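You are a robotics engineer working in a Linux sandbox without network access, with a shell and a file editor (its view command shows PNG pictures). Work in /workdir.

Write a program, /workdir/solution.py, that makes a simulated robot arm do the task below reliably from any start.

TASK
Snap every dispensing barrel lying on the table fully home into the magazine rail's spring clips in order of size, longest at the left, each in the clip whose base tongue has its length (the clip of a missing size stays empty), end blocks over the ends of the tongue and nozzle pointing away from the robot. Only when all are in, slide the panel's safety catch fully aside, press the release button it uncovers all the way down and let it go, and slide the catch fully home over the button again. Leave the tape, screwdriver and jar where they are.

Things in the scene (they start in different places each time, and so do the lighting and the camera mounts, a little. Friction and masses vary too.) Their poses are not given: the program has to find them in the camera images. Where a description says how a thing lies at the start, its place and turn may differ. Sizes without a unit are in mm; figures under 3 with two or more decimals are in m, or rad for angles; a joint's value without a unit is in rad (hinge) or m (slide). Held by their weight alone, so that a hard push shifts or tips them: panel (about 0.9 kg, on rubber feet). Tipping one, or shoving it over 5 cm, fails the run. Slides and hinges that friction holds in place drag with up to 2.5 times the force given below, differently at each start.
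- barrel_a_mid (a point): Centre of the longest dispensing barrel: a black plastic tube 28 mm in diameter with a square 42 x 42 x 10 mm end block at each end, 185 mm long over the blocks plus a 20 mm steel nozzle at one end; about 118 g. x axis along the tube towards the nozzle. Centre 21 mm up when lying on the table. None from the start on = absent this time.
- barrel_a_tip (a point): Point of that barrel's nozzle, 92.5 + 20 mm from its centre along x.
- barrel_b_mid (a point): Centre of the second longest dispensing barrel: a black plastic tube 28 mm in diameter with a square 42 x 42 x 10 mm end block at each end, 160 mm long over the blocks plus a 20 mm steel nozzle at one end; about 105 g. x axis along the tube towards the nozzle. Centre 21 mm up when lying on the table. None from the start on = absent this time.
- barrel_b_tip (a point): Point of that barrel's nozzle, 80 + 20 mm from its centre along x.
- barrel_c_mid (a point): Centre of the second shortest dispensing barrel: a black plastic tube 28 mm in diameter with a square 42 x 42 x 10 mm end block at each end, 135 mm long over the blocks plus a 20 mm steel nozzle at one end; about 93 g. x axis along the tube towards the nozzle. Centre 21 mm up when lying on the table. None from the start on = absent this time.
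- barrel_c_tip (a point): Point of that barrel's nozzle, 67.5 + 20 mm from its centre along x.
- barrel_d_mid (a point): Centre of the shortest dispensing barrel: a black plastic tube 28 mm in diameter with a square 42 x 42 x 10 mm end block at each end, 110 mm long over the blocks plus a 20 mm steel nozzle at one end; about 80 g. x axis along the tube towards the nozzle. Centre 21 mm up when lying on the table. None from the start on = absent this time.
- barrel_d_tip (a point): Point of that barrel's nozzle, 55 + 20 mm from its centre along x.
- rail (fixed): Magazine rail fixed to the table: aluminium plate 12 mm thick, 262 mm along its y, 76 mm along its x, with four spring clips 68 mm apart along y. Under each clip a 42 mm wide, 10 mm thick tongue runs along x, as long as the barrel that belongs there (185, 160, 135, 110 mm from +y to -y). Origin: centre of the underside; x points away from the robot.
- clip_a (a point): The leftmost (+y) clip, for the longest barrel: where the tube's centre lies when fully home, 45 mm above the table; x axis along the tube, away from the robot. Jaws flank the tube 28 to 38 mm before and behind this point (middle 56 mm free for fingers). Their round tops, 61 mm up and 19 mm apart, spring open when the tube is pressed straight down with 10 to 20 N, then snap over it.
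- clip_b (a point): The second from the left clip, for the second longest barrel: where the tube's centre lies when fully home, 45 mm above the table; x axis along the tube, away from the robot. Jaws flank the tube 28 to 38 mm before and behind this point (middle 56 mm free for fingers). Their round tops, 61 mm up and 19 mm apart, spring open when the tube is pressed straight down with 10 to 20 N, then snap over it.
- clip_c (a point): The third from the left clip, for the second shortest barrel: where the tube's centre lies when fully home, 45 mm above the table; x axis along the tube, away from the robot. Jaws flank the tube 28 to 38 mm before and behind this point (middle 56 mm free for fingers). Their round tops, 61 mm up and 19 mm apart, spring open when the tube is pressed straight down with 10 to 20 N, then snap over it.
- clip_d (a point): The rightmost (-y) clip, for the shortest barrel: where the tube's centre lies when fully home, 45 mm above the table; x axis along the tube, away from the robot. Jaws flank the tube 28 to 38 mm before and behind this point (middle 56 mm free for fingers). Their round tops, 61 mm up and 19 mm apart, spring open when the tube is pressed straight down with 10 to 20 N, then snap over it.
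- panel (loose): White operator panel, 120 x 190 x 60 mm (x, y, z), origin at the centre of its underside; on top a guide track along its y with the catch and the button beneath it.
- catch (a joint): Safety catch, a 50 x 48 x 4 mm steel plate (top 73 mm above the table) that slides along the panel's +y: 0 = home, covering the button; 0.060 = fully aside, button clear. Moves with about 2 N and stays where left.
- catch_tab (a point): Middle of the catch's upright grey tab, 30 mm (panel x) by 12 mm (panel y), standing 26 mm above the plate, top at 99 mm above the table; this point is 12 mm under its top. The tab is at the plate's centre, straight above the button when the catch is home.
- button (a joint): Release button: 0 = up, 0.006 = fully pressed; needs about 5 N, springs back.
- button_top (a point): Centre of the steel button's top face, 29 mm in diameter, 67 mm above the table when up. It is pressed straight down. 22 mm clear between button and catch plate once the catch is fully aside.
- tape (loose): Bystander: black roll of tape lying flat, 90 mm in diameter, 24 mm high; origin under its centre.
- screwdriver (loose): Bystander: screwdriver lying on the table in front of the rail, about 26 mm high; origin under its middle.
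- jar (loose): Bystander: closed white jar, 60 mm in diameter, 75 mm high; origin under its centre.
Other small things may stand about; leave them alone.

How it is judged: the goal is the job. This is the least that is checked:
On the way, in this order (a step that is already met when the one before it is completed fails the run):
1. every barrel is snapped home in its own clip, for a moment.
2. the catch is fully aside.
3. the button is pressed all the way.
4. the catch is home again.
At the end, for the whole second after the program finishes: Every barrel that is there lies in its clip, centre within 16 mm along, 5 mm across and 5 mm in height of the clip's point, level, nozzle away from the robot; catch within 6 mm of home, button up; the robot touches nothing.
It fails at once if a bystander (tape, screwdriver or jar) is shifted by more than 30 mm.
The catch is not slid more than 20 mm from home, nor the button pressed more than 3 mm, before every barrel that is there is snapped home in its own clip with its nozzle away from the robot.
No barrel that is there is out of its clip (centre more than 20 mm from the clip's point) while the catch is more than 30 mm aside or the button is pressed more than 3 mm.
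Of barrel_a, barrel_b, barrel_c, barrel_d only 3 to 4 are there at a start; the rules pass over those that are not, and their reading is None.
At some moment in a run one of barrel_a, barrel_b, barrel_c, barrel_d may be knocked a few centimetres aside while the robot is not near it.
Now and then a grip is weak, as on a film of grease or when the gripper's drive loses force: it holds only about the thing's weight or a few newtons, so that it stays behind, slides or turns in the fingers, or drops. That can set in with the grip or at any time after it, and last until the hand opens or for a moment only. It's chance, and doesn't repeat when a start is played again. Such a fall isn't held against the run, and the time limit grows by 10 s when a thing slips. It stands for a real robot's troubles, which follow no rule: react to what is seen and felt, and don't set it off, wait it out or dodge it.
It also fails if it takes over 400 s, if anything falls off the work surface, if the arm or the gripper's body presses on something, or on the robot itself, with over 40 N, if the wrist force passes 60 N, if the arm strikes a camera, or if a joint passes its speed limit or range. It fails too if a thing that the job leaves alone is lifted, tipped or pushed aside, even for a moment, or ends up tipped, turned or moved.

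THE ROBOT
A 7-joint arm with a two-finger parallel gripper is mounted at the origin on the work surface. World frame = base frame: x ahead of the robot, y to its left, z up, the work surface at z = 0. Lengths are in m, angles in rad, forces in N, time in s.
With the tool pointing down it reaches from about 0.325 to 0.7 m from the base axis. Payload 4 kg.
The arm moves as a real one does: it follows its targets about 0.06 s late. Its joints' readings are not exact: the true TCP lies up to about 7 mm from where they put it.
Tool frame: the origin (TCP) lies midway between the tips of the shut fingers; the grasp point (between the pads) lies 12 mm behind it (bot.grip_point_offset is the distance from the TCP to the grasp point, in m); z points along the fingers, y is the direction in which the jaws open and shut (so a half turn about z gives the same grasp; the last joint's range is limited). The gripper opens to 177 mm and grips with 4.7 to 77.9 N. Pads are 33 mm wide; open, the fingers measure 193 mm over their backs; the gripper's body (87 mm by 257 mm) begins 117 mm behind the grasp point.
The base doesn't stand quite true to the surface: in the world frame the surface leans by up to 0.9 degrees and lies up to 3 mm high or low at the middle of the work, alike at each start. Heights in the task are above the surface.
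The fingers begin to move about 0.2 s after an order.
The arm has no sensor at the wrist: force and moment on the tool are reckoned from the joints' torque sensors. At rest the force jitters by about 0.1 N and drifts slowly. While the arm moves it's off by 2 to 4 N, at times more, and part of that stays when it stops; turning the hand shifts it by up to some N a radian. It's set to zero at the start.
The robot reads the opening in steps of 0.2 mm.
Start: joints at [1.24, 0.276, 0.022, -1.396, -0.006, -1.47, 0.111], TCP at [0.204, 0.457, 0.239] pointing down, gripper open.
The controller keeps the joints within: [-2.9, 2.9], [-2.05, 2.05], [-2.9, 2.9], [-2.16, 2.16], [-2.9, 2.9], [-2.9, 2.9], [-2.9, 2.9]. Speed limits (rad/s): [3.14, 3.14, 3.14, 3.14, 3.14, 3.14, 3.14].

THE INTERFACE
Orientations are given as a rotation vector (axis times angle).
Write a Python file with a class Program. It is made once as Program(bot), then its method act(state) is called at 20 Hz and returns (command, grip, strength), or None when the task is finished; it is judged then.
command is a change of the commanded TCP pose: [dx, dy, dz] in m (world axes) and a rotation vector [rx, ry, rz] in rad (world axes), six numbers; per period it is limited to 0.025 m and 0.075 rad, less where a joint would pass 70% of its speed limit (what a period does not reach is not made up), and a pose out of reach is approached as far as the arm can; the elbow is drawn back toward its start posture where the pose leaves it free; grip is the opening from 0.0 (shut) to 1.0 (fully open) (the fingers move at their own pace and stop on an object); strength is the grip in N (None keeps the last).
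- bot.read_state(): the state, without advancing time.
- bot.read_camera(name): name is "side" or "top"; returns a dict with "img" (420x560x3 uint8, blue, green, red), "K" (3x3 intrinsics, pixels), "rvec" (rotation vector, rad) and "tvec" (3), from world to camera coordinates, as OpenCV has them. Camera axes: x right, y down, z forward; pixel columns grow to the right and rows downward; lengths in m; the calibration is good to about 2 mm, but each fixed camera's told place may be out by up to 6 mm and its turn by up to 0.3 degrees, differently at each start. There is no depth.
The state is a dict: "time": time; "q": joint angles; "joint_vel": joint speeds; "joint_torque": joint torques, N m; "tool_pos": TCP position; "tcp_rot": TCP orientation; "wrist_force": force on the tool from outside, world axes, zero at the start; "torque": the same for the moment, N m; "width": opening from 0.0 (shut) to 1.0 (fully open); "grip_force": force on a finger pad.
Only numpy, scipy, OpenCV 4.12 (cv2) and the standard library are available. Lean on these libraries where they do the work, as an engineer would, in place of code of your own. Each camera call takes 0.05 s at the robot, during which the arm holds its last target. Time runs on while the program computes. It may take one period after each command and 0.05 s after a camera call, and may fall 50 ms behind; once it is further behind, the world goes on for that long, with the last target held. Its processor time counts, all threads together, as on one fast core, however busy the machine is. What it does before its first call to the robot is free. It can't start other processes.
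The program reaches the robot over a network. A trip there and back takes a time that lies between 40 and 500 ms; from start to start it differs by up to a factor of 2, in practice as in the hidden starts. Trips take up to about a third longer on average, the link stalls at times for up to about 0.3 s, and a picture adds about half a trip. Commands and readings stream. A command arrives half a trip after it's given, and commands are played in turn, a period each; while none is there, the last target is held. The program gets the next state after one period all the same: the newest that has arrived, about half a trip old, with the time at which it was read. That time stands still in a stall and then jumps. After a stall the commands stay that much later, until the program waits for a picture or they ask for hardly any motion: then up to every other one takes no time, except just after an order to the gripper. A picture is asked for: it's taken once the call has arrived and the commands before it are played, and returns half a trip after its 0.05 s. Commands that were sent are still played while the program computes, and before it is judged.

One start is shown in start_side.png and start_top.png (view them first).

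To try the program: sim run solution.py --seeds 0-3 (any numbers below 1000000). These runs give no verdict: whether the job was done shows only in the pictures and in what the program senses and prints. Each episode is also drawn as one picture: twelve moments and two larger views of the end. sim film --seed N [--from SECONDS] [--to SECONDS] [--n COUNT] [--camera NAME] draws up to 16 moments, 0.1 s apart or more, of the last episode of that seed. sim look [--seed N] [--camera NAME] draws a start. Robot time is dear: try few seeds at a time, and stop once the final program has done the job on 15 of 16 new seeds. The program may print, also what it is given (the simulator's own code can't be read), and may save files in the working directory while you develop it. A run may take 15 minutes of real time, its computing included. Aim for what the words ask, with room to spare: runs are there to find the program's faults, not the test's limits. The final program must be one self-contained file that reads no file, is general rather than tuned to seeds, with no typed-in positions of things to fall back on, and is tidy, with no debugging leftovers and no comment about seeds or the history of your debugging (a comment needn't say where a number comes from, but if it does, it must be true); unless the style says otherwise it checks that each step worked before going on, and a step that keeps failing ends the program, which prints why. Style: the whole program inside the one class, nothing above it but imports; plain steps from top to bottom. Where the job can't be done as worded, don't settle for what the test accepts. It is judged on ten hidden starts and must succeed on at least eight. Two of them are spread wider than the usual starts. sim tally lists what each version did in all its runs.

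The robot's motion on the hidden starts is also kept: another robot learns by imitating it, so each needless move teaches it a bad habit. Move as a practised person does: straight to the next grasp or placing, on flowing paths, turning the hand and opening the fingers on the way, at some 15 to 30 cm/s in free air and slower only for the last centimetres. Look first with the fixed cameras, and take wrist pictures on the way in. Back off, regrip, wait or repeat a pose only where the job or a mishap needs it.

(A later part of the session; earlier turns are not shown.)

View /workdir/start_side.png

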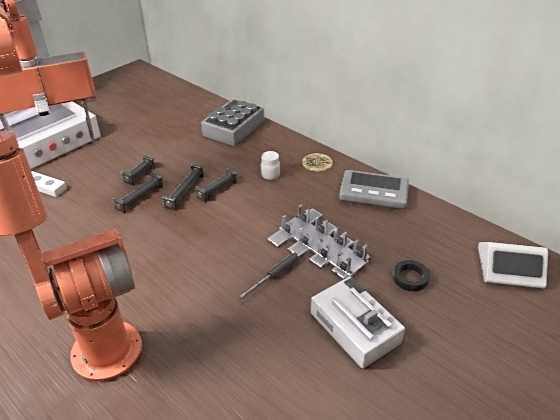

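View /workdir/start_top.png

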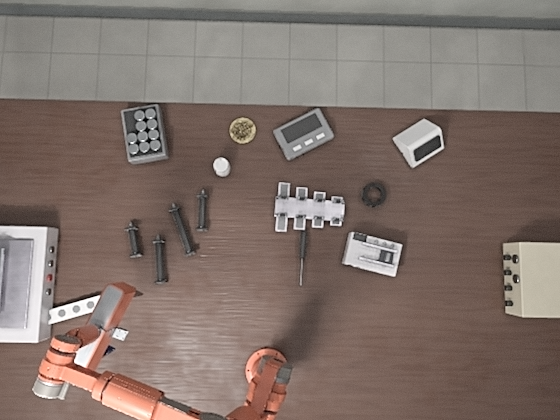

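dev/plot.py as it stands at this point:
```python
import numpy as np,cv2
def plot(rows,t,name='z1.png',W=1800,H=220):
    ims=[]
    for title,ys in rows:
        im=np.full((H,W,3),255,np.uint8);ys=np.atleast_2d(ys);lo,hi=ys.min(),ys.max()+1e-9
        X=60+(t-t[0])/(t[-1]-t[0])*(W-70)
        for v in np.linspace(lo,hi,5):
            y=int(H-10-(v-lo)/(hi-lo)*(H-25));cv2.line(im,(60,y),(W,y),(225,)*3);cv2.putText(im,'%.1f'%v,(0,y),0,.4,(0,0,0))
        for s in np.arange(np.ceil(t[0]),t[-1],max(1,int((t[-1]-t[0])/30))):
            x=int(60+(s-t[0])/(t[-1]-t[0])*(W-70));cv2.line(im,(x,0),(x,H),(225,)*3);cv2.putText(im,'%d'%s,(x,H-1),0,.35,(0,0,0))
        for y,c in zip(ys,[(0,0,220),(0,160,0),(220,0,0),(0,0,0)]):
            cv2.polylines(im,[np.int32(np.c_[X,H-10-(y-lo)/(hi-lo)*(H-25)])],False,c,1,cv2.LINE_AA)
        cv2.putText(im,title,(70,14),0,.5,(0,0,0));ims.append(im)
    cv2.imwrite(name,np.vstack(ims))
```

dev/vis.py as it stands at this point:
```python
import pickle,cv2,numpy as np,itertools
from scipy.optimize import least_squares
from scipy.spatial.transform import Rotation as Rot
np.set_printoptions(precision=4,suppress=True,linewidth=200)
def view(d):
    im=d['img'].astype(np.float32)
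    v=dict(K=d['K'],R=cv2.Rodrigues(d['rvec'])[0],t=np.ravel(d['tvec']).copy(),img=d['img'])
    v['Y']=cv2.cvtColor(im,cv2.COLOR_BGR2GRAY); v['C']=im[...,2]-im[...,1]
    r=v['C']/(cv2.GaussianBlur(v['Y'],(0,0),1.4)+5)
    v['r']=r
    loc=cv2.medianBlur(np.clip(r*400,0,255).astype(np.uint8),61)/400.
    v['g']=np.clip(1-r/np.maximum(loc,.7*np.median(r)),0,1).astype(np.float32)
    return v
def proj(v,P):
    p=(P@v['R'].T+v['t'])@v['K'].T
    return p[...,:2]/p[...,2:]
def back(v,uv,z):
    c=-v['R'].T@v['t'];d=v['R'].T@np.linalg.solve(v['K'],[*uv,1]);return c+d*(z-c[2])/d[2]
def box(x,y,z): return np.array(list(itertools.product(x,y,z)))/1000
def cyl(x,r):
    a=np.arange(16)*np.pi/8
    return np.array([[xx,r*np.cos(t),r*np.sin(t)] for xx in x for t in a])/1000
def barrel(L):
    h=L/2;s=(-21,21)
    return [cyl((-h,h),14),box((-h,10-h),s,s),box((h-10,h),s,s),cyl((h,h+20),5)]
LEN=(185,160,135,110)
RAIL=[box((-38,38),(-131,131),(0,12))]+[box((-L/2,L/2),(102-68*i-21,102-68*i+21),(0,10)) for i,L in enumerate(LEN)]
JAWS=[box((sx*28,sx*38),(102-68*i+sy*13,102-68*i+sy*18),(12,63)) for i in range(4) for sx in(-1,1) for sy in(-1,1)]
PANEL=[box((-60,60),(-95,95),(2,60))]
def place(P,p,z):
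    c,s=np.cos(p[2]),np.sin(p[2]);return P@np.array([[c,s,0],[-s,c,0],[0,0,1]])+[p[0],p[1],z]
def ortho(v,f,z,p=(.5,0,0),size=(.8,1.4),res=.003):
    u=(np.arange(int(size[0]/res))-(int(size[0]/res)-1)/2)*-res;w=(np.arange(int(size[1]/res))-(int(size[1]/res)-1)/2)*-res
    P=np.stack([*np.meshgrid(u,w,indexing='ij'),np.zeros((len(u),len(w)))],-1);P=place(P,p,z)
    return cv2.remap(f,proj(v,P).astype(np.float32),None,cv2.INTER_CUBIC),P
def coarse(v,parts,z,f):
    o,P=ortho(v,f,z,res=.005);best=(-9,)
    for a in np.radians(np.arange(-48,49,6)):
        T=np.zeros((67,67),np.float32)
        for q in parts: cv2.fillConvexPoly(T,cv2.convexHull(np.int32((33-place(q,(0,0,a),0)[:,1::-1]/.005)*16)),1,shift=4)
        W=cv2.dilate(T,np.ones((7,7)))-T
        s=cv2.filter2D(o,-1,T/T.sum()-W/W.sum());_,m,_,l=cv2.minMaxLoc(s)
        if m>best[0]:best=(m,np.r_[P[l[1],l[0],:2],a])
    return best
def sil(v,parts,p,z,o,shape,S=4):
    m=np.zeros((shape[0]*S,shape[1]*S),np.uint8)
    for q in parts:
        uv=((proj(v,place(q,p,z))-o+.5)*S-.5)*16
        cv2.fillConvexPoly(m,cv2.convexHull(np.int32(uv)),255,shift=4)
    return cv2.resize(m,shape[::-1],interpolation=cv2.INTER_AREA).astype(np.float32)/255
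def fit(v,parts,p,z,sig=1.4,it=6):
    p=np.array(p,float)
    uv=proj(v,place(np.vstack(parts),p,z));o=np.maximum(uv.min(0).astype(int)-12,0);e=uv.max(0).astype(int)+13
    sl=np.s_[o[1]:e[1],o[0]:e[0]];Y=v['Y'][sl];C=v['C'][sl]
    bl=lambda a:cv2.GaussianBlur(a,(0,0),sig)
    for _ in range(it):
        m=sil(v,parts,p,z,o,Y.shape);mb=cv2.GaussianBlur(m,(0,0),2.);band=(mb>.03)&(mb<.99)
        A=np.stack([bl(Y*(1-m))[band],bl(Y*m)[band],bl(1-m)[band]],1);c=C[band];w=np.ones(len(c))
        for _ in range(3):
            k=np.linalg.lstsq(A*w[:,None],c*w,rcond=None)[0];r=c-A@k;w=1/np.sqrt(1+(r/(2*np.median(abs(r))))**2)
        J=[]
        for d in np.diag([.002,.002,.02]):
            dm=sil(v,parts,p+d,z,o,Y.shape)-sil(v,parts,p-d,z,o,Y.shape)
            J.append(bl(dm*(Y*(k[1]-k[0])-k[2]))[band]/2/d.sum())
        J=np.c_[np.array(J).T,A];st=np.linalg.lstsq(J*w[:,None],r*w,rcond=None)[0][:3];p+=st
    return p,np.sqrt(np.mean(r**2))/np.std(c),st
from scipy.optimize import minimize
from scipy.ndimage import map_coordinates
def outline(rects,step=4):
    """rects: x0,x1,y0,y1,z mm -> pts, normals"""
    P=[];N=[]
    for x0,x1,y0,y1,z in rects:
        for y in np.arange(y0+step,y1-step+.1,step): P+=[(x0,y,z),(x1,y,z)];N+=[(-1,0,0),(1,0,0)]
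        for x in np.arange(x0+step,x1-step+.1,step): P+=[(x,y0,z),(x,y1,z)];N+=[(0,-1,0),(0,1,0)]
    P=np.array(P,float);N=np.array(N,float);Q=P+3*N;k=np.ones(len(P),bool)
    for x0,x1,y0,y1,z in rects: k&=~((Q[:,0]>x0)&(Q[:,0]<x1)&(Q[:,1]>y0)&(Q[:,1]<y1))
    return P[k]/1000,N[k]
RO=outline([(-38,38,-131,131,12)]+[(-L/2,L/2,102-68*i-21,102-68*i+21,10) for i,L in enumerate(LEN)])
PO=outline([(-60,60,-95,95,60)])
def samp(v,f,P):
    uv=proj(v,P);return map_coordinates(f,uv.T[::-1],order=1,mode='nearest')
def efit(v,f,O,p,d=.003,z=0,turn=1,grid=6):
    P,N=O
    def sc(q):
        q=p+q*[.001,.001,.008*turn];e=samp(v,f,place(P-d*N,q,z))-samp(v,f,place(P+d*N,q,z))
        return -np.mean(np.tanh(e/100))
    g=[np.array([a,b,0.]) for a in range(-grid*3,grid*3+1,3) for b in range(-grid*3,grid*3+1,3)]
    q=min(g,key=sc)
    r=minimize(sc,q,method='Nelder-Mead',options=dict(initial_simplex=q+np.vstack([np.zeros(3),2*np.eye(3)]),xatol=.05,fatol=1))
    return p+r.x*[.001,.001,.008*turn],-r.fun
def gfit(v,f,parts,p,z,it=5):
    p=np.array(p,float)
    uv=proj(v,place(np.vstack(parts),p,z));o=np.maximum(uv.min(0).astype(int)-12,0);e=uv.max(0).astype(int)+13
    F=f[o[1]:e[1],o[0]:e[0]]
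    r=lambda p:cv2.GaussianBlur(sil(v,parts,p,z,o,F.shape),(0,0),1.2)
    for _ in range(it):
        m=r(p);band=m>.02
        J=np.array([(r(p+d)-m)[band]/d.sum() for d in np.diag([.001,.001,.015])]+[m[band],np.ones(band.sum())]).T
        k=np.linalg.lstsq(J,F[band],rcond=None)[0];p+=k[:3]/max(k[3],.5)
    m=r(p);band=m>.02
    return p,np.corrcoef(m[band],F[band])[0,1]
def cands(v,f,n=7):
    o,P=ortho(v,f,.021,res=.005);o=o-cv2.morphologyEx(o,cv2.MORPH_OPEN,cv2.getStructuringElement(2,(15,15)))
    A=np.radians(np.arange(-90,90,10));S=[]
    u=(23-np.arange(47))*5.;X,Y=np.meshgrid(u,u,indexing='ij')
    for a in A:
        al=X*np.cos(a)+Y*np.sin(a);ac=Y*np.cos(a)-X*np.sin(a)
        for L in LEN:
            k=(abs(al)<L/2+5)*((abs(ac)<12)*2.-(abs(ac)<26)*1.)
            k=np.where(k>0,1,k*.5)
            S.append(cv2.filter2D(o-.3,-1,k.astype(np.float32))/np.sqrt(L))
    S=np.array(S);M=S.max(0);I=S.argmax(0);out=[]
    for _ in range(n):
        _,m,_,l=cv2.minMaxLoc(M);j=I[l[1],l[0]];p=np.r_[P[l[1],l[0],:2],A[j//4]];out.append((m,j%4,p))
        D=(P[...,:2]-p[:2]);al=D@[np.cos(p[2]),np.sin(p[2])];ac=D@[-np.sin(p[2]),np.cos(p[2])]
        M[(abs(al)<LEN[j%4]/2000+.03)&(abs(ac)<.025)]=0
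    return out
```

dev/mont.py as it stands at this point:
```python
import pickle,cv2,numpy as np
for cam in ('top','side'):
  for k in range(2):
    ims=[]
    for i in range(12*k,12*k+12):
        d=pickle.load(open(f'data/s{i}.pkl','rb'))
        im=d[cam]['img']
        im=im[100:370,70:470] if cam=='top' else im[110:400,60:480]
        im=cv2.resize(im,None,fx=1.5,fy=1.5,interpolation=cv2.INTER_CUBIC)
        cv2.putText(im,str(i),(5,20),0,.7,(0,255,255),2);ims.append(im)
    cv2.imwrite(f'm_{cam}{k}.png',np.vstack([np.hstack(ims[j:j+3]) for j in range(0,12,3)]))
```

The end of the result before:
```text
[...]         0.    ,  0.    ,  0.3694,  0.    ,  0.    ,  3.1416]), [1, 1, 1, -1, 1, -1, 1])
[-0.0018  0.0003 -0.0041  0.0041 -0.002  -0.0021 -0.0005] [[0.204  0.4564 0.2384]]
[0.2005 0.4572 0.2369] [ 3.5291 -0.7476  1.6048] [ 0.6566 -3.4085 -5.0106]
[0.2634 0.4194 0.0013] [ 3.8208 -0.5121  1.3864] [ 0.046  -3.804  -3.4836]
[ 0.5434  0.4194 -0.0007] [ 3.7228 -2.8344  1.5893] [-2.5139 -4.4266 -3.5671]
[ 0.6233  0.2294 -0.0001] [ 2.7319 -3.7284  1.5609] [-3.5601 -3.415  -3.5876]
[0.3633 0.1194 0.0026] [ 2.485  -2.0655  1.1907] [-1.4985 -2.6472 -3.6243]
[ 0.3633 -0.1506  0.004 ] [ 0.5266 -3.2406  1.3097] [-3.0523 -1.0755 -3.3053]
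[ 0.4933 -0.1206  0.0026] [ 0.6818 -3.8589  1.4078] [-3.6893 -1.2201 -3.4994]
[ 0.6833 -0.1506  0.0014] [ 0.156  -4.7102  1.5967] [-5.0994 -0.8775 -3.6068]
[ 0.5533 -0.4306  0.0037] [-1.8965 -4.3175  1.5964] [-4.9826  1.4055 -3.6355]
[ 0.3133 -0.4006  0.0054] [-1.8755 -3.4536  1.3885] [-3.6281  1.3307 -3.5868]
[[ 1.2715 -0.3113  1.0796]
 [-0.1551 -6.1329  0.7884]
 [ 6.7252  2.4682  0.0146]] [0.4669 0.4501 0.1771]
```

```bash
cd /workdir; cat > solution.py <<'E'
import itertools
from types import SimpleNamespace

import cv2
import numpy as np
from scipy.ndimage import map_coordinates
from scipy.optimize import least_squares, minimize
from scipy.spatial.transform import Rotation


class Program:
    LENGTHS = (0.185, 0.160, 0.135, 0.110)
    CLIP_Y = (0.102, 0.034, -0.034, -0.102)
    LYING, SEATED = 0.021, 0.045
    FLANGE_RADIUS, FLANGE_HEIGHT = 0.0785, 0.003
    TABLE = np.array([-0.0067, -0.0054, 0.0068])
    SLOPE = np.array([[1.0, -0.0067, 0, 0], [0.0061, 0.9975, 0, 0], [-0.0075, -0.0054, 1, 0], [0, 0, 0, 1]])
    OFFSET = np.array([-0.0012, 0.0003, 0.0057, 0.0035])

    def __init__(self, bot):
        self.bot = bot
        self.camera_fix = {"top": np.zeros(6), "side": np.zeros(6)}

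    # ------------------------------------------------------------------ shapes

    @staticmethod
    def box(x, y, z):
        return np.array(list(itertools.product(x, y, z)))

    @staticmethod
    def rod(ends, radius):
        turn = np.arange(12) * np.pi / 6
        return np.array([(x, radius * np.cos(a), radius * np.sin(a)) for x in ends for a in turn])

    def barrel_shape(self, size):
        half, side = self.LENGTHS[size] / 2, (-0.021, 0.021)
        return [self.rod((-half, half), 0.014), self.rod((half, half + 0.02), 0.005),
                self.box((-half, 0.01 - half), side, side), self.box((half - 0.01, half), side, side)]

    def rail_faces(self):
        """The upper faces of plate and tongues, each as (x range, y range, height)."""
        tongues = [((-n / 2, n / 2), (y - 0.021, y + 0.021), 0.010) for n, y in zip(self.LENGTHS, self.CLIP_Y)]
        return [((-0.038, 0.038), (-0.131, 0.131), 0.012)] + tongues

    @staticmethod
    def outline(faces):
        """Points along the joint outline of level rectangles, and their outward normals."""
        rows = []
        for (x0, x1), (y0, y1), z in faces:
            for y in np.linspace(y0, y1, round((y1 - y0) / 0.004) + 1)[1:-1]:
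                rows += [(x0, y, z, -1, 0, 0), (x1, y, z, 1, 0, 0)]
            for x in np.linspace(x0, x1, round((x1 - x0) / 0.004) + 1)[1:-1]:
                rows += [(x, y0, z, 0, -1, 0), (x, y1, z, 0, 1, 0)]
        rows = np.array(rows)
        for (x0, x1), (y0, y1), _ in faces:
            x, y = (rows[:, :2] + 0.003 * rows[:, 3:5]).T
            rows = rows[(x < x0) | (x > x1) | (y < y0) | (y > y1)]
        return rows[:, :3], rows[:, 3:]

    @staticmethod
    def place(points, pose):
        """Points of a thing at pose (x, y, height, yaw) or (x, y, height, yaw, pitch)."""
        pitch = pose[4] if len(pose) > 4 else 0.0
        c, s, cp, sp = np.cos(pose[3]), np.sin(pose[3]), np.cos(pitch), np.sin(pitch)
        return np.asarray(points) @ np.array([[c * cp, s * cp, sp], [-s, c, 0], [-c * sp, -s * sp, cp]]) + pose[:3]

    # ------------------------------------------------------------------ pictures

    def look(self, name):
        shot = self.bot.read_camera(name)
        image = shot["img"].astype(np.float32)
        light = cv2.cvtColor(image, cv2.COLOR_BGR2GRAY)
        redness = (image[..., 2] - image[..., 1]) / (cv2.GaussianBlur(light, (0, 0), 1.4) + self.K0)
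        table = cv2.medianBlur(np.clip(redness * 400, 0, 255).astype(np.uint8), 61) / np.float32(400)
        neutral = np.clip(1 - redness / np.maximum(table, 0.7 * np.median(redness)), 0, 1)
        turn = cv2.Rodrigues(np.asarray(shot["rvec"], float))[0]
        view = SimpleNamespace(name=name, K=shot["K"], turn=turn, centre=-turn.T @ np.ravel(shot["tvec"]),
                               light=light, red=image[..., 2].copy(), neutral=neutral,
                               plain=np.clip(1 - redness / np.median(redness), 0, 1))
        view.matrix = self.camera_matrix(view, self.camera_fix[name])
        return view
    K0=5

    def camera_matrix(self, view, fix):
        """The projection from table coordinates, with the camera turned by fix[:3] and shifted by fix[3:]."""
        lean = np.eye(4)
        lean[2, [0, 1, 3]] = self.TABLE
        return view.K @ view.turn @ cv2.Rodrigues(fix[:3])[0] @ np.c_[np.eye(3), -view.centre - fix[3:]] @ lean

    @staticmethod
    def project(matrix, points):
        pixels = points @ matrix[:, :3].T + matrix[:, 3]
        return pixels[..., :2] / pixels[..., 2:]

    def plan_view(self, view, image, height):
        """The image redrawn as a map of the work area at 5 mm a cell, and the cells' places."""
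        x, y = np.meshgrid(np.arange(0.15, 0.88, 0.005), np.arange(-0.70, 0.70, 0.005), indexing="ij")
        cells = np.dstack([x, y, np.full_like(x, height)])
        return cv2.remap(image, self.project(view.matrix, cells).astype(np.float32), None, cv2.INTER_LINEAR), cells

    def search_faces(self, view, image, faces):
        """Rough pose at which the faces stand out best from their surroundings."""
        plan, cells = self.plan_view(view, image, faces[0][2])
        best, pose = -np.inf, None
        for yaw in np.radians(np.arange(-60, 61, 6)):
            inside = np.zeros((67, 67), np.float32)
            for x, y, z in faces:
                corners = self.place(self.box(x, y, [z]), (0, 0, 0, yaw))[:, 1::-1] / 0.005 + 33
                cv2.fillConvexPoly(inside, cv2.convexHull(np.int32(corners * 16)), 1, shift=4)
            around = cv2.dilate(inside, np.ones((7, 7))) - inside
            _, score, _, (col, row) = cv2.minMaxLoc(cv2.filter2D(plan, -1, inside / inside.sum() - around / around.sum()))
            if score > best:
                best, pose = score, np.r_[cells[row, col, :2], 0, yaw]
        return pose, best

    def fit_edges(self, view, image, outline, pose, reach=0.006, turn=0.008):
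        """The pose near the given one at which the image falls off most across the outline, and that contrast."""
        points, normals = outline
        probes = np.array([points - 0.003 * normals, points + 0.003 * normals])
        image = cv2.GaussianBlur(image, (0, 0), 0.6)
        unit = np.array([[0.001, 0, 0, 0], [0, 0.001, 0, 0], [0, 0, 0, turn]])

        def cost(step):
            pixels = self.project(view.matrix, self.place(probes, pose + step @ unit))
            inner, outer = map_coordinates(image, [pixels[..., 1], pixels[..., 0]], order=1, mode="nearest")
            return np.mean(np.tanh((outer - inner) / 100))

        grid = np.arange(-reach, reach + 0.001, 0.003) * 1000
        start = min(self.box(grid, grid, [0]), key=cost)
        simplex = start + np.vstack([np.zeros(3), 2 * np.eye(3)])
        fit = minimize(cost, start, method="Nelder-Mead", options={"initial_simplex": simplex, "xatol": 0.05})
        return pose + fit.x @ unit, -fit.fun

    def register_cameras(self, views, rail):
        """Correct both cameras so that the robot's flange lies at the origin and they agree on the rail."""
        origin = np.array([[0, 0, self.FLANGE_HEIGHT]])
        ends = np.array([[0, 0.1, 0.011], [0, -0.1, 0.011]])
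        seen = []
        for view, arc in zip(views, ((-50, 135), (-225, 10))):
            angles = np.radians(np.arange(*arc, 3))
            normals = np.c_[np.cos(angles), np.sin(angles), 0 * angles]
            rim = (origin + self.FLANGE_RADIUS * normals, normals)
            flange, a = self.fit_edges(view, view.red, rim, np.zeros(4), reach=0.018, turn=0)
            pose, b = self.fit_edges(view, view.light, self.outline(self.rail_faces()), rail, reach=0.024)
            self.dbg+=[a,b,*(flange[:2]*1e3),*(pose[:2]-rail[:2]-flange[:2])*1e3]
            seen.append(self.project(view.matrix, np.vstack([self.place(origin, flange), self.place(ends, pose)])))

        def misfit(x):
            marks = np.vstack([origin, self.place(ends, (x[12], x[13], 0, x[14]))])
            errors = [(self.project(self.camera_matrix(view, fix), marks) - pixels) / 0.2
                      for view, fix, pixels in zip(views, x[:12].reshape(2, 6), seen)]
            return np.r_[np.ravel(errors), x[:12] / np.tile(np.repeat([0.002, 0.003], 3), 2)]

        x = least_squares(misfit, np.r_[np.zeros(12), rail[[0, 1, 3]]]).x
        for view, fix in zip(views, x[:12].reshape(2, 6)):
            self.camera_fix[view.name] = fix
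            view.matrix = self.camera_matrix(view, fix)
        return np.array([x[12], x[13], 0, x[14]])

    def silhouette(self, view, shape, pose, window):
        """The shape as the camera's soft colour channels would show it within the window."""
        rows, cols = window
        size = (cols.stop - cols.start, rows.stop - rows.start)
        mask = np.zeros((4 * size[1], 4 * size[0]), np.uint8)
        for part in shape:
            pixels = self.project(view.matrix, self.place(part, pose)) - (cols.start, rows.start)
            cv2.fillConvexPoly(mask, cv2.convexHull(np.int32((pixels * 4 + 1.5) * 16)), 255, shift=4)
        return cv2.GaussianBlur(cv2.resize(mask, size, interpolation=cv2.INTER_AREA) / np.float32(255), (0, 0), 1.2)

    def fit_shape(self, views, shape, pose, free=(0, 1, 3), rounds=4):
        """Refine the free parts of a five-part pose; also returns how well the shape then matches, up to 1."""
        pose = np.array(pose, float)
        nudges = np.diag([0.001, 0.001, 0.001, 0.015, 0.015])[list(free)]
        windows = []
        for view in views:
            pixels = self.project(view.matrix, self.place(np.vstack(shape), pose))
            low = np.clip(pixels.min(0).astype(int) - 12, 0, np.array(view.dark.shape[::-1]) - 2)
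            high = np.clip(pixels.max(0).astype(int) + 13, low + 2, view.dark.shape[::-1])
            windows.append((slice(low[1], high[1]), slice(low[0], high[0])))
        seen = np.concatenate([view.dark[window].ravel() for view, window in zip(views, windows)])

        def draw(at):
            return np.concatenate([self.silhouette(v, shape, at, w).ravel() for v, w in zip(views, windows)])

        drawn = draw(pose)
        for _ in range(rounds):
            columns = np.array([draw(pose + n) - drawn for n in nudges] + [drawn, np.ones_like(drawn)]).T
            *step, gain, _ = np.linalg.lstsq(columns[drawn > 0.02], seen[drawn > 0.02], rcond=None)[0]
            pose += np.clip(np.array(step) / max(gain, 0.5), -6, 6) @ nudges
            drawn = draw(pose)
        near = drawn > 0.02
        if near.sum() < 10 or seen[near].std() == 0:
            return pose, 0.0
        return pose, np.corrcoef(drawn[near], seen[near])[0, 1]
E
cat > dev/i.py <<'E'
import sys;sys.path.insert(0,'.')
from solution import *
from vis import cands,view
import pickle,time
class Bot:
    def __init__(s,d):s.d=d
    def read_camera(s,n):return s.d[n]
D=[];B={k:[] for k in(5,15,30,60)}
for i in range(24):
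    d=pickle.load(open(f'data/s{i}.pkl','rb'));p=Program(Bot(d));p.dbg=[];t=time.time()
    T,S=p.look('top'),p.look('side')
    r,sc=p.search_faces(T,T.plain,p.rail_faces());r,_=p.fit_edges(T,T.light,p.outline(p.rail_faces()),r)
    r=p.register_cameras((T,S),r);t=time.time()-t
    PF=[((-.06,.06),(-.095,.095),.06)]
    pa,s2=p.search_faces(T,T.plain*T.light/200,PF);pa,s3=p.fit_edges(T,T.light,p.outline(PF),pa,reach=.009)
    PL=p.outline([((-.0215,.0215),(-.024,.024),.073)])
    c0=np.r_[p.place([0,-.045,0],pa),pa[3]]
    c,s4=p.fit_edges(T,-T.light,PL,c0,turn=0);c2,s5=p.fit_edges(S,-S.light,PL,c0,turn=0)
    loc=lambda c:p.place((c-c0)[:3],(0,0,0,-pa[3]))[:2]*1e3
    D.append(p.dbg+[*loc(c),*loc(c2),s3,s4,s5]);print(i,np.round(D[-1],2),round(t,2))
    V=view(d['top']);T.dark=T.neutral
    for m,j,q in cands(V,V['g']):
        f=[p.fit_shape([T],p.barrel_shape(k),(q[0],q[1],.021,q[2],0),rounds=6) for k in range(4)];k=int(np.argmax([x[1] for x in f]))
        if f[k][1]<.9:continue
        for k0 in B:
            p.K0=k0;S=p.look('side');S.dark=S.neutral
            s=[p.fit_shape([S],p.barrel_shape(n),f[k][0]) for n in range(4)]
            B[k0].append([*(s[k][0]-f[k][0])[[0,1,3]]*1e3,s[k][1],s[k][1]-max(s[n][1] for n in range(4) if n!=k),f[k][1]])
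        p.K0=5
print(np.mean(D,0).round(2),np.std(D,0).round(2),sep='\n')
for k in B:print(k,len(B[k]),np.mean(B[k],0),np.std(B[k],0),np.min(B[k],0)[3:])
E
python3 dev/i.py
```

```text
0 [  0.61   0.63  -4.91  11.01   4.92 -11.05   0.37   0.25   1.56  -3.44  -2.58 -16.23   0.55  -3.3    2.16  -4.27   0.7    0.64   0.39] 0.44
1 [ 0.56  0.75  3.07  3.08 -3.07 -3.08  0.66  0.51 -3.68 -0.96 -8.18 -4.39  0.67  2.49  2.1   0.36  0.76  0.78  0.71] 0.43
2 [ 0.49  0.6   6.21  0.67 -6.21 -0.67  0.58  0.51  5.86  5.83 -6.66  0.1   1.89  2.67  4.01  2.1   0.64  0.74  0.63] 0.42
3 [ 0.47  0.67 -1.36 -5.73  1.38  5.71  0.61  0.43  1.26 -3.   -4.12  4.04  1.35  3.05  3.39  3.07  0.68  0.7   0.63] 0.42
4 [ 0.45  0.71 -5.03  1.49  5.03 -1.49  0.55  0.46 -4.42 -0.31  3.31 -0.31 -0.03  1.28  3.45 -0.64  0.74  0.76  0.53] 0.41
5 [ 0.63  0.69 -1.08  2.97  1.09 -3.01  0.68  0.5  -0.79  3.36  0.81 -1.66  1.72  3.08  4.07  0.64  0.7   0.7   0.57] 0.42
6 [ 0.45  0.65 -3.25 -7.03  3.25  7.03  0.59  0.24  3.44  3.24  2.68  3.78  0.72  2.5   1.86  0.9   0.69  0.67  0.57] 0.41
7 [ 0.51  0.67 -0.79 -4.69  0.79  4.69  0.61  0.3  -3.98  3.1  -1.18  2.76  0.8   2.34  2.87  0.93  0.75  0.76  0.57] 0.41
8 [ 0.48  0.71 -0.79 -1.91  0.79  1.91  0.61  0.52 -2.15 -8.23 -2.72 -0.36  0.81  2.13  3.97  2.3   0.72  0.76  0.64] 0.41
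9 [  0.54   0.67   6.38   3.44  -6.38  -3.44   0.58   0.59  -5.52   4.69 -11.28  -1.94   0.85   2.84   1.73   1.38   0.76   0.73   0.55] 0.41
10 [ 0.42  0.72 -1.46  2.2   1.46 -2.2   0.62  0.4  -2.35  9.15  0.52 -3.19 -0.36  0.6   0.97 -0.64  0.76  0.68  0.54] 0.42
11 [ 0.52  0.61 -9.54 -2.43  9.5   2.42  0.58  0.36  1.24  3.37  9.74  1.14  1.39  3.3   3.35  0.94  0.7   0.72  0.44] 0.42
12 [ 0.63  0.64  1.35  6.46 -1.33 -6.47  0.63  0.37 -5.87  5.99 -4.55 -3.44  0.61 -1.07  3.99 -2.78  0.7   0.76  0.67] 0.41
13 [ 0.43  0.62  3.75  2.1  -3.75 -2.1   0.61  0.49 -4.44  2.12 -9.65 -6.09  0.06  2.9   2.15  2.47  0.66  0.64  0.51] 0.42
14 [ 0.55  0.54 -4.4   2.48  4.35 -2.48  0.47  0.37 -1.89 -2.08 -1.19 -3.89 -0.09 -1.58  1.71 -2.57  0.71  0.7   0.46] 0.41
15 [ 0.56  0.62 -3.37  3.09  3.39 -3.1   0.6   0.39 -2.39  1.66 -4.27 -8.53  0.71  0.05  1.78 -1.58  0.71  0.66  0.61] 0.42
16 [ 0.51  0.63 -4.38 -4.88  4.38  4.88  0.58  0.44  1.59 -2.19  3.64  7.26  0.12  0.14  2.37 -1.37  0.76  0.67  0.63] 0.42
17 [ 0.38  0.59 -8.56  5.75  8.56 -5.75  0.64  0.32 -2.55 -0.97  8.14 -6.63 -0.45  1.75  2.03  0.37  0.73  0.74  0.74] 0.41
18 [ 0.53  0.69  1.14  3.75 -1.14 -3.75  0.64  0.49 -0.13  9.75 -0.83 -5.32  0.94  1.64  2.21 -1.47  0.66  0.68  0.59] 0.42
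19 [ 0.48  0.68  4.15  3.27 -4.18 -3.28  0.66  0.48  2.49  2.2  -3.34 -5.13 -0.11  1.57  1.04 -0.59  0.75  0.75  0.6 ] 0.42
20 [ 0.45  0.63 -3.97 -7.98  3.97  7.98  0.65  0.47  0.46 -5.21 -0.34  7.85  0.31  3.32  2.99  3.26  0.65  0.59  0.6 ] 0.42
21 [  0.49   0.66   4.59   7.38  -4.59  -7.38   0.64   0.39  -4.74  -3.82 -12.    -9.92   1.68   1.17   3.01   0.33   0.7    0.73   0.59] 0.42
22 [ 0.5   0.66 -2.42 -1.15  2.42  1.15  0.65  0.33 -3.15  1.22  0.12  0.43 -0.78  2.4   3.11  0.3   0.77  0.72  0.64] 0.42
23 [ 0.4   0.7  -1.2  -2.61  1.2   2.61  0.64  0.38 -8.76 -3.92 -4.23  4.43  1.3   2.4   4.47  1.92  0.69  0.73  0.66] 0.42
[ 0.5   0.66 -1.08  0.86  1.08 -0.87  0.6   0.42 -1.62  0.9  -2.01 -1.89  0.61  1.57  2.7   0.22  0.71  0.71  0.59]
[0.07 0.05 4.18 4.67 4.18 4.68 0.06 0.09 3.34 4.4  5.3  5.48 0.71 1.65 0.98 1.87 0.04 0.05 0.08]
5 92 [2.5004 4.7502 0.869  0.859  0.1166 0.957 ] [ 1.4944  1.6751 17.8626  0.0449  0.0555  0.0126] [ 0.7048 -0.0279  0.9198]
15 92 [2.2029 4.0246 3.0912 0.869  0.1219 0.957 ] [ 1.4345  1.6425 17.9538  0.0415  0.0588  0.0126] [ 0.7094 -0.0171  0.9198]
30 92 [1.7568 3.0852 6.4517 0.8786 0.1266 0.957 ] [ 1.348   1.6343 17.601   0.0388  0.0616  0.0126] [ 0.7131 -0.0201  0.9198]
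60 92 [ 1.2718  1.8975 10.8119  0.8866  0.1318  0.957 ] [ 1.2926  1.643  17.1557  0.0372  0.0661  0.0126] [ 0.7162 -0.0449  0.9198]
```

```bash
cd /workdir; cat > dev/j.py <<'E'
import sys;sys.path.insert(0,'.')
from solution import *
import pickle,time
np.set_printoptions(precision=2,suppress=True,linewidth=200)
class Bot:
    def __init__(s,d):s.d=d
    def read_camera(s,n):return s.d[n]
spots=[(.865,-.13,.03),(.84,.47,.05),(.8,-.55,.05)]
def patches(p,T,sh=(0,0)):
    o=[]
    for x,y,z in spots:
        X,Y=np.meshgrid(np.arange(-.08,.08,.001)+x+sh[0],np.arange(-.1,.1,.001)+y+sh[1],indexing='ij')
        o.append(cv2.remap(T.light,p.project(T.matrix,np.dstack([X,Y,0*X+z])).astype(np.float32),None,cv2.INTER_CUBIC))
    return o
A={'raw':[],'base':[],'bundle':[]}
for i in range(24):
    d=pickle.load(open(f'data/s{i}.pkl','rb'));p=Program(Bot(d));p.dbg=[]
    T,S=p.look('top'),p.look('side');T0=p.look('top')
    r,sc=p.search_faces(T,T.plain,p.rail_faces());r,_=p.fit_edges(T,T.light,p.outline(p.rail_faces()),r)
    p.register_cameras((T,S),r)
    A['raw'].append(patches(p,T0));A['base'].append(patches(p,T0,np.array(p.dbg[2:4])/1e3));A['bundle'].append(patches(p,T))
ref=np.mean(A['bundle'],0)
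for k in A:
    E=np.array([[cv2.findTransformECC(ref[j],a[j],np.eye(2,3,dtype=np.float32),cv2.MOTION_TRANSLATION)[1][::-1,2] for j in range(3)] for a in A[k]])
    print(k,E.mean(0).ravel(),E.std(0).ravel(),abs(E).max(0).ravel())
E
python3 dev/j.py
```

```text
raw [ 0.24  1.1  -0.02  1.83  0.26  0.85] [4.46 4.98 4.86 4.98 5.06 5.22] [ 8.79 12.77  9.26 13.2  13.16 13.8 ]
base [1.32 0.24 1.06 0.97 1.2  0.1 ] [1.34 2.38 1.63 2.47 4.81 2.66] [ 3.41  5.18  3.51  4.6  16.67  6.81]
bundle [ 0.03  0.01 -0.01  0.06 -0.01  0.42] [1.22 1.9  1.56 1.99 3.75 2.21] [ 2.6   4.43  3.48  3.44 12.25  4.87]
```

```bash
cd /workdir; cp solution.py dev/v0.py; cat dev/v0.py > dev/x2.py; cat >> dev/x2.py <<'E'
    def act(self,st):
        self.state=st
        if not hasattr(self,'steps'):
            self.steps=self.job();self.log=[];self.pics=[];self.tag='';self.opening=.177;self.strength=25.;self.dbg=[]
            self.goal=self.tool()
        c=next(self.steps,None);self.log.append((self.tag,st,self.goal.copy(),self.tool()))
        if c is None:
            import pickle;pickle.dump((self.log,self.pics,self.info),open('data/x2.pkl','wb'))
        return c
    def tool(self):
        m=Rotation.from_rotvec(self.state['tcp_rot']).as_matrix()
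        return np.linalg.solve(self.SLOPE,np.r_[self.state['tool_pos'],np.arctan2(m[1,0],m[0,0])]-self.OFFSET)
    def step(s,p):
        d=s.SLOPE@(p-s.goal);s.goal=np.array(p);return np.r_[d[:3],0,0,d[3]],s.opening/.177,s.strength
    def wait(s,t):
        for _ in range(round(t*20)): yield s.step(s.goal)
    def move(s,*legs):
        P=[s.goal];T=[0]
        for p,v in legs:
            p=np.array(p,float);T.append(T[-1]+max(np.linalg.norm(p[:3]-P[-1][:3])/v,abs(p[3]-P[-1][3])/1.1,1e-3));P.append(p)
        t=np.arange(-8,T[-1]*20+9)/20;P=np.array(P);k=np.hanning(9)[1:-1];k/=k.sum()
        Q=np.array([np.convolve(np.interp(t,T,P[:,i]),k,'valid') for i in range(4)]).T
        for q in Q[3:-1]: yield s.step(q)
    def pic(s):
        d={n:s.bot.read_camera(n) for n in('top','side')};s.state=s.bot.read_state();d['tag']=s.tag;d['pose']=s.tool();s.pics.append(d)
    def job(p):
        p.pic();T,S=p.look('top'),p.look('side')
        r,sc=p.search_faces(T,T.plain,p.rail_faces());r,_=p.fit_edges(T,T.light,p.outline(p.rail_faces()),r)
        r=p.register_cameras((T,S),r)
        PF=[((-.06,.06),(-.095,.095),.06)]
        pa,s2=p.search_faces(T,T.plain*T.light/200,PF);pa,s3=p.fit_edges(T,T.light,p.outline(PF),pa,reach=.009)
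        PL=p.outline([((-.0215,.0215),(-.024,.024),.073)])
        c,s4=p.fit_edges(T,-T.light,PL,np.r_[p.place([0,-.045,0],pa),pa[3]],turn=0)
        T.dark=T.neutral;B={}
        for k,q in enumerate([(0.494,0.222,0.293),(0.433,0.295,0.435),(0.417,0.13,0.274),(0.497,0.437,-0.053)]):
            B[k],s=p.fit_shape([T],p.barrel_shape(k),(q[0]+.009,q[1],.021,q[2],0),rounds=8);print(B[k],s)
        p.info=(r,c,B,p.camera_fix)
        at=lambda q,z:np.array([q[0],q[1],z,q[3]])
        for k,b in B.items():
            p.tag='go%d'%k;p.opening=.052 if k==0 else .046
            yield from p.move((at(p.goal,max(.11,p.goal[2])),.2),(at(b,.10),.25));p.opening=.052
            p.pic();yield from p.wait(.3);p.goal=p.tool()
            yield from p.move((at(b,.05),.15),(at(b,.008),.08))
            p.opening=0;p.strength=(25,20,30,25)[k];p.tag='grip%d'%k;yield from p.wait(.9)
            clip=np.r_[p.place([0,p.CLIP_Y[k]+(0,0,.002,-.004)[k],0],r),r[3]];p.tag='carry%d'%k
            yield from p.move((at(b,.11),.2),(at(clip,.11),.25),(at(clip,.07),.1))
            p.pic();p.tag='press%d'%k
            yield from p.move((at(clip,.034),.03),(at(clip,.030),.008));yield from p.wait(.6)
            p.opening=.046;yield from p.wait(.7)
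        loc=lambda y,z:np.r_[p.place([0,y,z],c),c[3]]
        p.tag='tocatch'
        yield from p.move((at(p.goal,.13),.2));p.opening=0
        yield from p.move((loc(-.022,.125),.25));p.pic()
        yield from p.move((loc(-.022,.083),.06));p.tag='aside'
        yield from p.move((loc(.040,.083),.04),(loc(.052,.083),.01));yield from p.wait(.5);p.pic()
        yield from p.move((loc(0,.083),.1));p.tag='button';p.pic()
        yield from p.move((loc(0,.072),.02),(loc(0,.060),.006));yield from p.wait(.5);p.pic();p.tag='over'
        yield from p.move((loc(0,.115),.15),(loc(.082,.115),.15),(loc(.082,.083),.08));p.tag='home'
        yield from p.move((loc(.02,.083),.04),(loc(.008,.083),.01));yield from p.wait(.5)
        yield from p.move((loc(.016,.09),.05),(loc(.016,.16),.15));p.pic()
E
sim run dev/x2.py --seeds 11; cat > dev/k.py <<'E'
from vis import *;from plot import plot
import sys
log,pics,info=pickle.load(open('data/x2.pkl','rb'))
g=lambda k:np.array([l[1][k] for l in log]);t=g('time');c=np.array([l[3] for l in log]);tag=np.array([l[0] for l in log])
plot([('z',c[:,2]*1e3),('F',g('wrist_force').T),('w',np.minimum(60,g('width')*177)),('gf',g('grip_force'))],t)
F=g('wrist_force');W=g('width')*177
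ims=[]
for k in range(4):
    m=np.where(tag=='press%d'%k)[0]
    print(k);[print('  %.1f'%(c[i,2]*1e3+11.5),F[i].round(1),'%.1f'%W[i]) for i in m[2::2]]
cc=info[1];u=np.array([-np.sin(cc[3]),np.cos(cc[3]),0])
for n in('aside','button','home'):
    print(n);[print('  %.1f %.1f | %.1f %.1f'%((c[i,:3]-cc[:3])@u*1e3,c[i,2]*1e3,F[i]@u,F[i,2])) for i in np.where(tag==n)[0][::3]]
E
python3 dev/k.py
```

View /workdir/z1.png

```text
seed 11: ran (70.08 s, 0.58 s of it while the program computed)
  peaks (forces smoothed over 0.04 s; joint_speed as a share of its limit): {'wrist_N': 20.38, 'joint_speed': 0.24}
  printed:
    [0.50315305 0.22382807 0.021      0.29680948 0.        ] 0.9620586636546563
    [0.44213186 0.29657015 0.021      0.43832238 0.        ] 0.9561974315752444
    [0.42547832 0.132029   0.021      0.27500146 0.        ] 0.961607459138731
    [ 0.50659002  0.43865419  0.021      -0.05210153  0.        ] 0.9348685376106206
seed 11 drawn, picture: /workdir/pics/film_26_11.png
1 run
0
  81.3 [-2.5 -0.2  0.2] 27.5
  81.1 [-1.8  0.4  0.2] 27.5
  80.3 [-1.2  0.7  1. ] 27.5
  79.0 [-2.1  1.6  1. ] 27.5
  76.9 [-1.5  0.4 -0.4] 27.5
  75.1 [-0.7  1.1  1.9] 27.5
  73.1 [-2.2  3.   3.1] 27.5
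  70.2 [-2.3  1.6  1.1] 27.5
  66.6 [-3.5  0.8  3.7] 27.5
  63.9 [-1.7  2.3  6.2] 27.5
  60.9 [-0.6  0.5 10.9] 27.5
  58.1 [-0.6  2.3 10. ] 27.5
  54.7 [0.3 3.  4.7] 27.5
  50.3 [-0.   1.9  0.9] 27.5
  46.6 [ 0.1  1.5 -3.4] 27.5
  44.5 [-1.1  2.2 -2.2] 27.5
  43.8 [-0.2  2.  -2.5] 27.5
  43.3 [-0.3  2.8 -2.5] 27.5
  42.8 [-0.6  2.2 -1.2] 27.5
  42.3 [-0.7  1.2 -1.1] 27.5
  42.1 [-1.5  2.7  0.9] 27.5
  42.1 [-1.4  2.8  3.4] 27.5
  42.1 [-1.1  3.3  5.4] 27.5
  42.0 [-1.4  3.3  7. ] 27.5
  42.0 [-1.3  3.4  8.3] 27.5
  42.0 [-1.1  3.7  9.4] 27.5
  41.9 [-1.3  3.7 11. ] 27.5
  41.9 [-1.3  3.8 12.3] 27.5
  41.9 [-1.1  3.8 12.5] 27.5
  41.9 [-0.8  3.7  9.9] 27.7
  40.4 [-0.7 -0.1  1.8] 39.7
  40.1 [-1.  -1.4  1.4] 45.3
  39.9 [-0.4 -0.4  1.3] 45.9
1
  80.4 [-1.7  1.1 -1. ] 27.5
  80.3 [-1.5  1.3 -0.4] 27.5
  79.4 [-2.5  0.1  0.6] 27.5
  78.4 [-2.6  1.2  0.4] 27.5
  76.6 [-2.7  1.7  2.1] 27.5
  74.8 [-0.6  1.9  2. ] 27.5
  71.7 [0.4 0.1 1.1] 27.5
  67.9 [-1.2 -0.2  1.3] 27.5
  64.9 [0.  0.1 1.9] 27.5
  62.7 [-2.5  0.3  7.4] 27.5
  60.3 [-1.6  2.3  7.6] 27.5
  57.0 [-0.4  2.   7.3] 27.5
  53.7 [-2.   0.7  3.9] 27.5
  49.0 [-1.2 -0.   0.8] 27.5
  45.4 [ 0.4 -0.8 -2.1] 27.5
  43.6 [-1.  -1.1 -1.2] 27.5
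  43.0 [-0.5  0.6 -1.7] 27.5
  43.0 [-0.2  0.8 -1.9] 27.5
  42.2 [ 1.1  0.9 -0. ] 27.5
  42.0 [0.  0.5 1.7] 27.5
  41.9 [-2.1  1.   8.3] 27.5
  41.8 [-2.7  1.2 11. ] 27.5
  41.8 [-3.3  1.1 13. ] 27.5
  41.8 [-3.9  0.3 15.1] 27.5
  41.8 [-5.3  0.1 16.8] 27.5
  41.7 [-4.9 -0.2 17.9] 27.5
  41.7 [-5.9 -0.5 19.6] 27.5
  41.7 [-6.1  0.6 19.3] 27.5
  41.7 [-5.6  0.6 18.9] 27.5
  41.7 [-5.7  0.8 18.8] 27.5
  39.7 [-1.   2.   1.9] 37.1
  39.3 [-1.9  0.9 -0.1] 44.4
  39.3 [-2.  -0.2  0. ] 45.9
2
  81.3 [-1.9  1.1  0.4] 27.5
  81.2 [-1.   1.4  1.1] 27.5
  80.5 [0.6 0.2 0.3] 27.5
  79.4 [-0.9 -0.3  2.7] 27.5
  77.7 [-0.3  0.8  0.4] 27.5
  75.1 [-0.2 -1.7  1.4] 27.5
  71.8 [-0.8  1.3  0.2] 27.5
  68.7 [-1.9 -0.6  1.3] 27.5
  65.8 [-1.1 -1.9  3.1] 27.5
  63.4 [-1.7 -0.2  6.8] 27.5
  60.7 [-1.8  0.  11.2] 27.5
  57.9 [-0.1 -0.2  8.4] 27.5
  54.4 [-2.   0.2  4.3] 27.5
  49.8 [-0.7 -1.  -0.4] 27.5
  46.5 [-0.8 -2.4 -0.4] 27.5
  44.6 [-2.8 -1.5 -1.1] 27.5
  43.9 [-3.2 -1.8 -1.3] 27.5
  43.3 [-3.  -3.3 -2.4] 27.5
  42.8 [-2.3 -4.  -0.1] 27.5
  42.7 [-3.8 -3.3  4.6] 27.5
  42.7 [-4.7 -2.9  7.9] 27.5
  42.6 [-5.4 -2.3 10.3] 27.5
  42.6 [-6.5 -2.1 12.1] 27.5
  42.6 [-6.4 -1.7 14.2] 27.5
  42.6 [-6.8 -1.6 16.3] 27.5
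  42.6 [-7.7 -1.8 17.9] 27.5
  42.5 [-8.  -1.5 19.8] 27.5
  42.5 [-8.7 -0.9 20.6] 27.5
  42.5 [-8.6 -0.9 20.6] 27.5
  42.5 [-8.7 -0.8 20.6] 27.5
  40.9 [-2.5  0.2  0.6] 40.6
  40.4 [-2.   1.8 -0.2] 45.2
  40.3 [-0.7  0.8  2.2] 45.9
3
  81.2 [-1.2 -0.3 -0.5] 27.5
  81.1 [-1.5  0.1 -1.1] 27.5
  80.6 [-2.2 -0.1 -1. ] 27.5
  79.5 [-1.9 -0.7 -2. ] 27.5
  77.4 [-0.8  0.3 -1.1] 27.5
  74.1 [-1.2 -1.4 -0.6] 27.5
  70.9 [-1.5 -0.7  0.3] 27.5
  68.1 [-2.8 -0.2  3.7] 27.5
  65.3 [0.  3.5 4.2] 27.5
  63.3 [-0.3  2.8  7.4] 27.5
  60.1 [-1.3  4.   6.9] 27.5
  58.5 [-0.3  3.2  7.2] 27.5
  55.1 [1.2 1.9 3. ] 27.5
  51.1 [-0.2  2.6  1.3] 27.5
  47.4 [-0.1  3.1 -2.1] 27.5
  44.6 [ 0.8  4.5 -0.9] 27.5
  43.7 [ 0.3  4.8 -1.5] 27.5
  43.4 [0.5 4.5 0.2] 27.5
  43.2 [-0.4  5.4  2. ] 27.5
  43.1 [-0.8  5.8  5.7] 27.5
  43.0 [-1.5  6.   8.4] 27.5
  43.0 [-2.2  6.2 10.2] 27.5
  43.0 [-2.6  6.2 11.5] 27.5
  43.0 [-3.4  6.5 12.9] 27.5
  43.0 [-4.   6.4 13.9] 27.5
  42.9 [-4.5  6.5 15.2] 27.5
  42.9 [-4.9  7.2 15.9] 27.5
  42.9 [-5.4  7.4 17.1] 27.5
  42.9 [-5.7  7.7 18. ] 27.5
  42.9 [-5.9  7.9 18.9] 27.5
  41.4 [-0.9  2.9  1.2] 33.0
  41.7 [-0.9 -0.2  0.8] 42.8
  41.4 [-1.1  0.4 -0.2] 45.7
aside
  -21.7 84.3 | 0.7 1.8
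  -21.9 82.8 | 1.0 2.2
  -21.4 82.2 | 1.7 1.5
  -18.8 80.6 | 0.4 -0.9
  -13.4 80.7 | -2.7 -0.5
  -6.2 81.9 | -0.4 0.2
  0.5 82.5 | -1.8 -0.6
  6.8 82.8 | -1.7 0.0
  12.9 82.8 | -2.2 -0.0
  18.6 82.9 | -2.7 1.4
  23.0 82.9 | -2.1 -0.4
  23.0 82.9 | -2.1 -0.4
  29.0 83.1 | -0.1 0.3
  33.2 83.1 | -1.9 0.3
  39.0 83.1 | -1.3 -0.6
  40.7 83.2 | -0.7 -0.4
  40.7 83.2 | -1.4 0.3
  40.7 83.2 | -3.0 0.4
  42.3 83.2 | -4.3 2.3
  45.5 83.2 | -4.0 0.6
  47.9 83.2 | -4.5 1.3
  49.9 83.1 | -4.8 2.2
  51.5 83.1 | -5.0 2.3
  52.1 83.1 | -4.6 2.7
  52.4 83.1 | -4.9 3.2
  52.7 83.1 | -5.2 2.3
  52.7 83.1 | -4.8 2.1
  52.5 82.7 | -3.1 4.2
  41.2 83.3 | -0.3 1.7
  20.1 83.1 | 2.4 2.3
  3.8 82.9 | 0.7 0.2
button
  -0.4 82.9 | 2.8 -0.7
  -0.4 82.9 | 2.2 0.8
  -0.5 82.8 | 2.6 0.7
  -0.6 81.8 | 1.3 -0.7
  -0.6 78.8 | 1.6 2.5
  -0.3 75.2 | 1.7 0.6
  0.2 72.3 | -1.1 2.0
  0.4 71.0 | -1.1 2.5
  0.6 70.2 | -1.7 2.2
  0.7 69.2 | -1.8 2.3
  0.9 68.3 | -1.2 2.3
  0.8 67.5 | -0.7 3.3
  0.8 66.8 | -0.1 2.9
  0.8 65.8 | 0.5 4.0
  0.8 64.9 | 1.5 4.9
  0.7 64.0 | 1.4 4.9
  0.7 63.2 | 1.1 5.1
  0.7 62.2 | 1.1 6.6
  0.7 61.4 | 1.1 8.2
  0.7 61.3 | 1.7 10.7
  0.7 61.3 | 1.9 11.7
  0.7 61.3 | 2.0 11.9
  0.7 61.3 | 2.0 12.1
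home
  80.6 85.0 | 2.4 2.2
  80.7 83.2 | 1.4 1.4
  80.8 83.0 | 1.0 0.6
  80.8 82.5 | 1.0 2.2
  80.7 82.2 | -0.5 1.7
  74.9 82.0 | 1.9 0.6
  67.0 82.1 | 2.0 1.2
  60.5 82.4 | 3.2 -1.7
  53.8 82.7 | 2.4 -1.6
  48.1 82.8 | 3.5 0.8
  42.2 82.8 | 1.2 -1.6
  36.2 82.9 | 2.6 1.1
  30.1 82.8 | 2.5 0.5
  23.8 82.8 | 1.1 0.8
  20.4 82.9 | 4.0 1.3
  18.9 82.9 | 3.1 1.0
  17.2 82.9 | 2.3 0.7
  15.5 82.9 | 3.5 -0.2
  13.7 82.9 | 4.4 -0.4
  11.6 82.9 | 3.1 0.1
  10.6 82.9 | 4.9 0.0
  9.2 82.9 | 4.6 0.1
  8.1 82.9 | 3.8 -0.2
  8.1 82.9 | 3.6 -0.8
  8.1 82.9 | 3.6 -0.4
  8.0 82.9 | 3.5 -0.4
  8.1 82.9 | 3.2 -0.5
  8.4 84.4 | 0.8 0.3
  11.2 95.7 | 0.1 -0.9
  14.8 118.9 | 1.1 0.9
  15.8 141.5 | -0.2 1.4
  16.0 159.9 | 1.7 1.5
```

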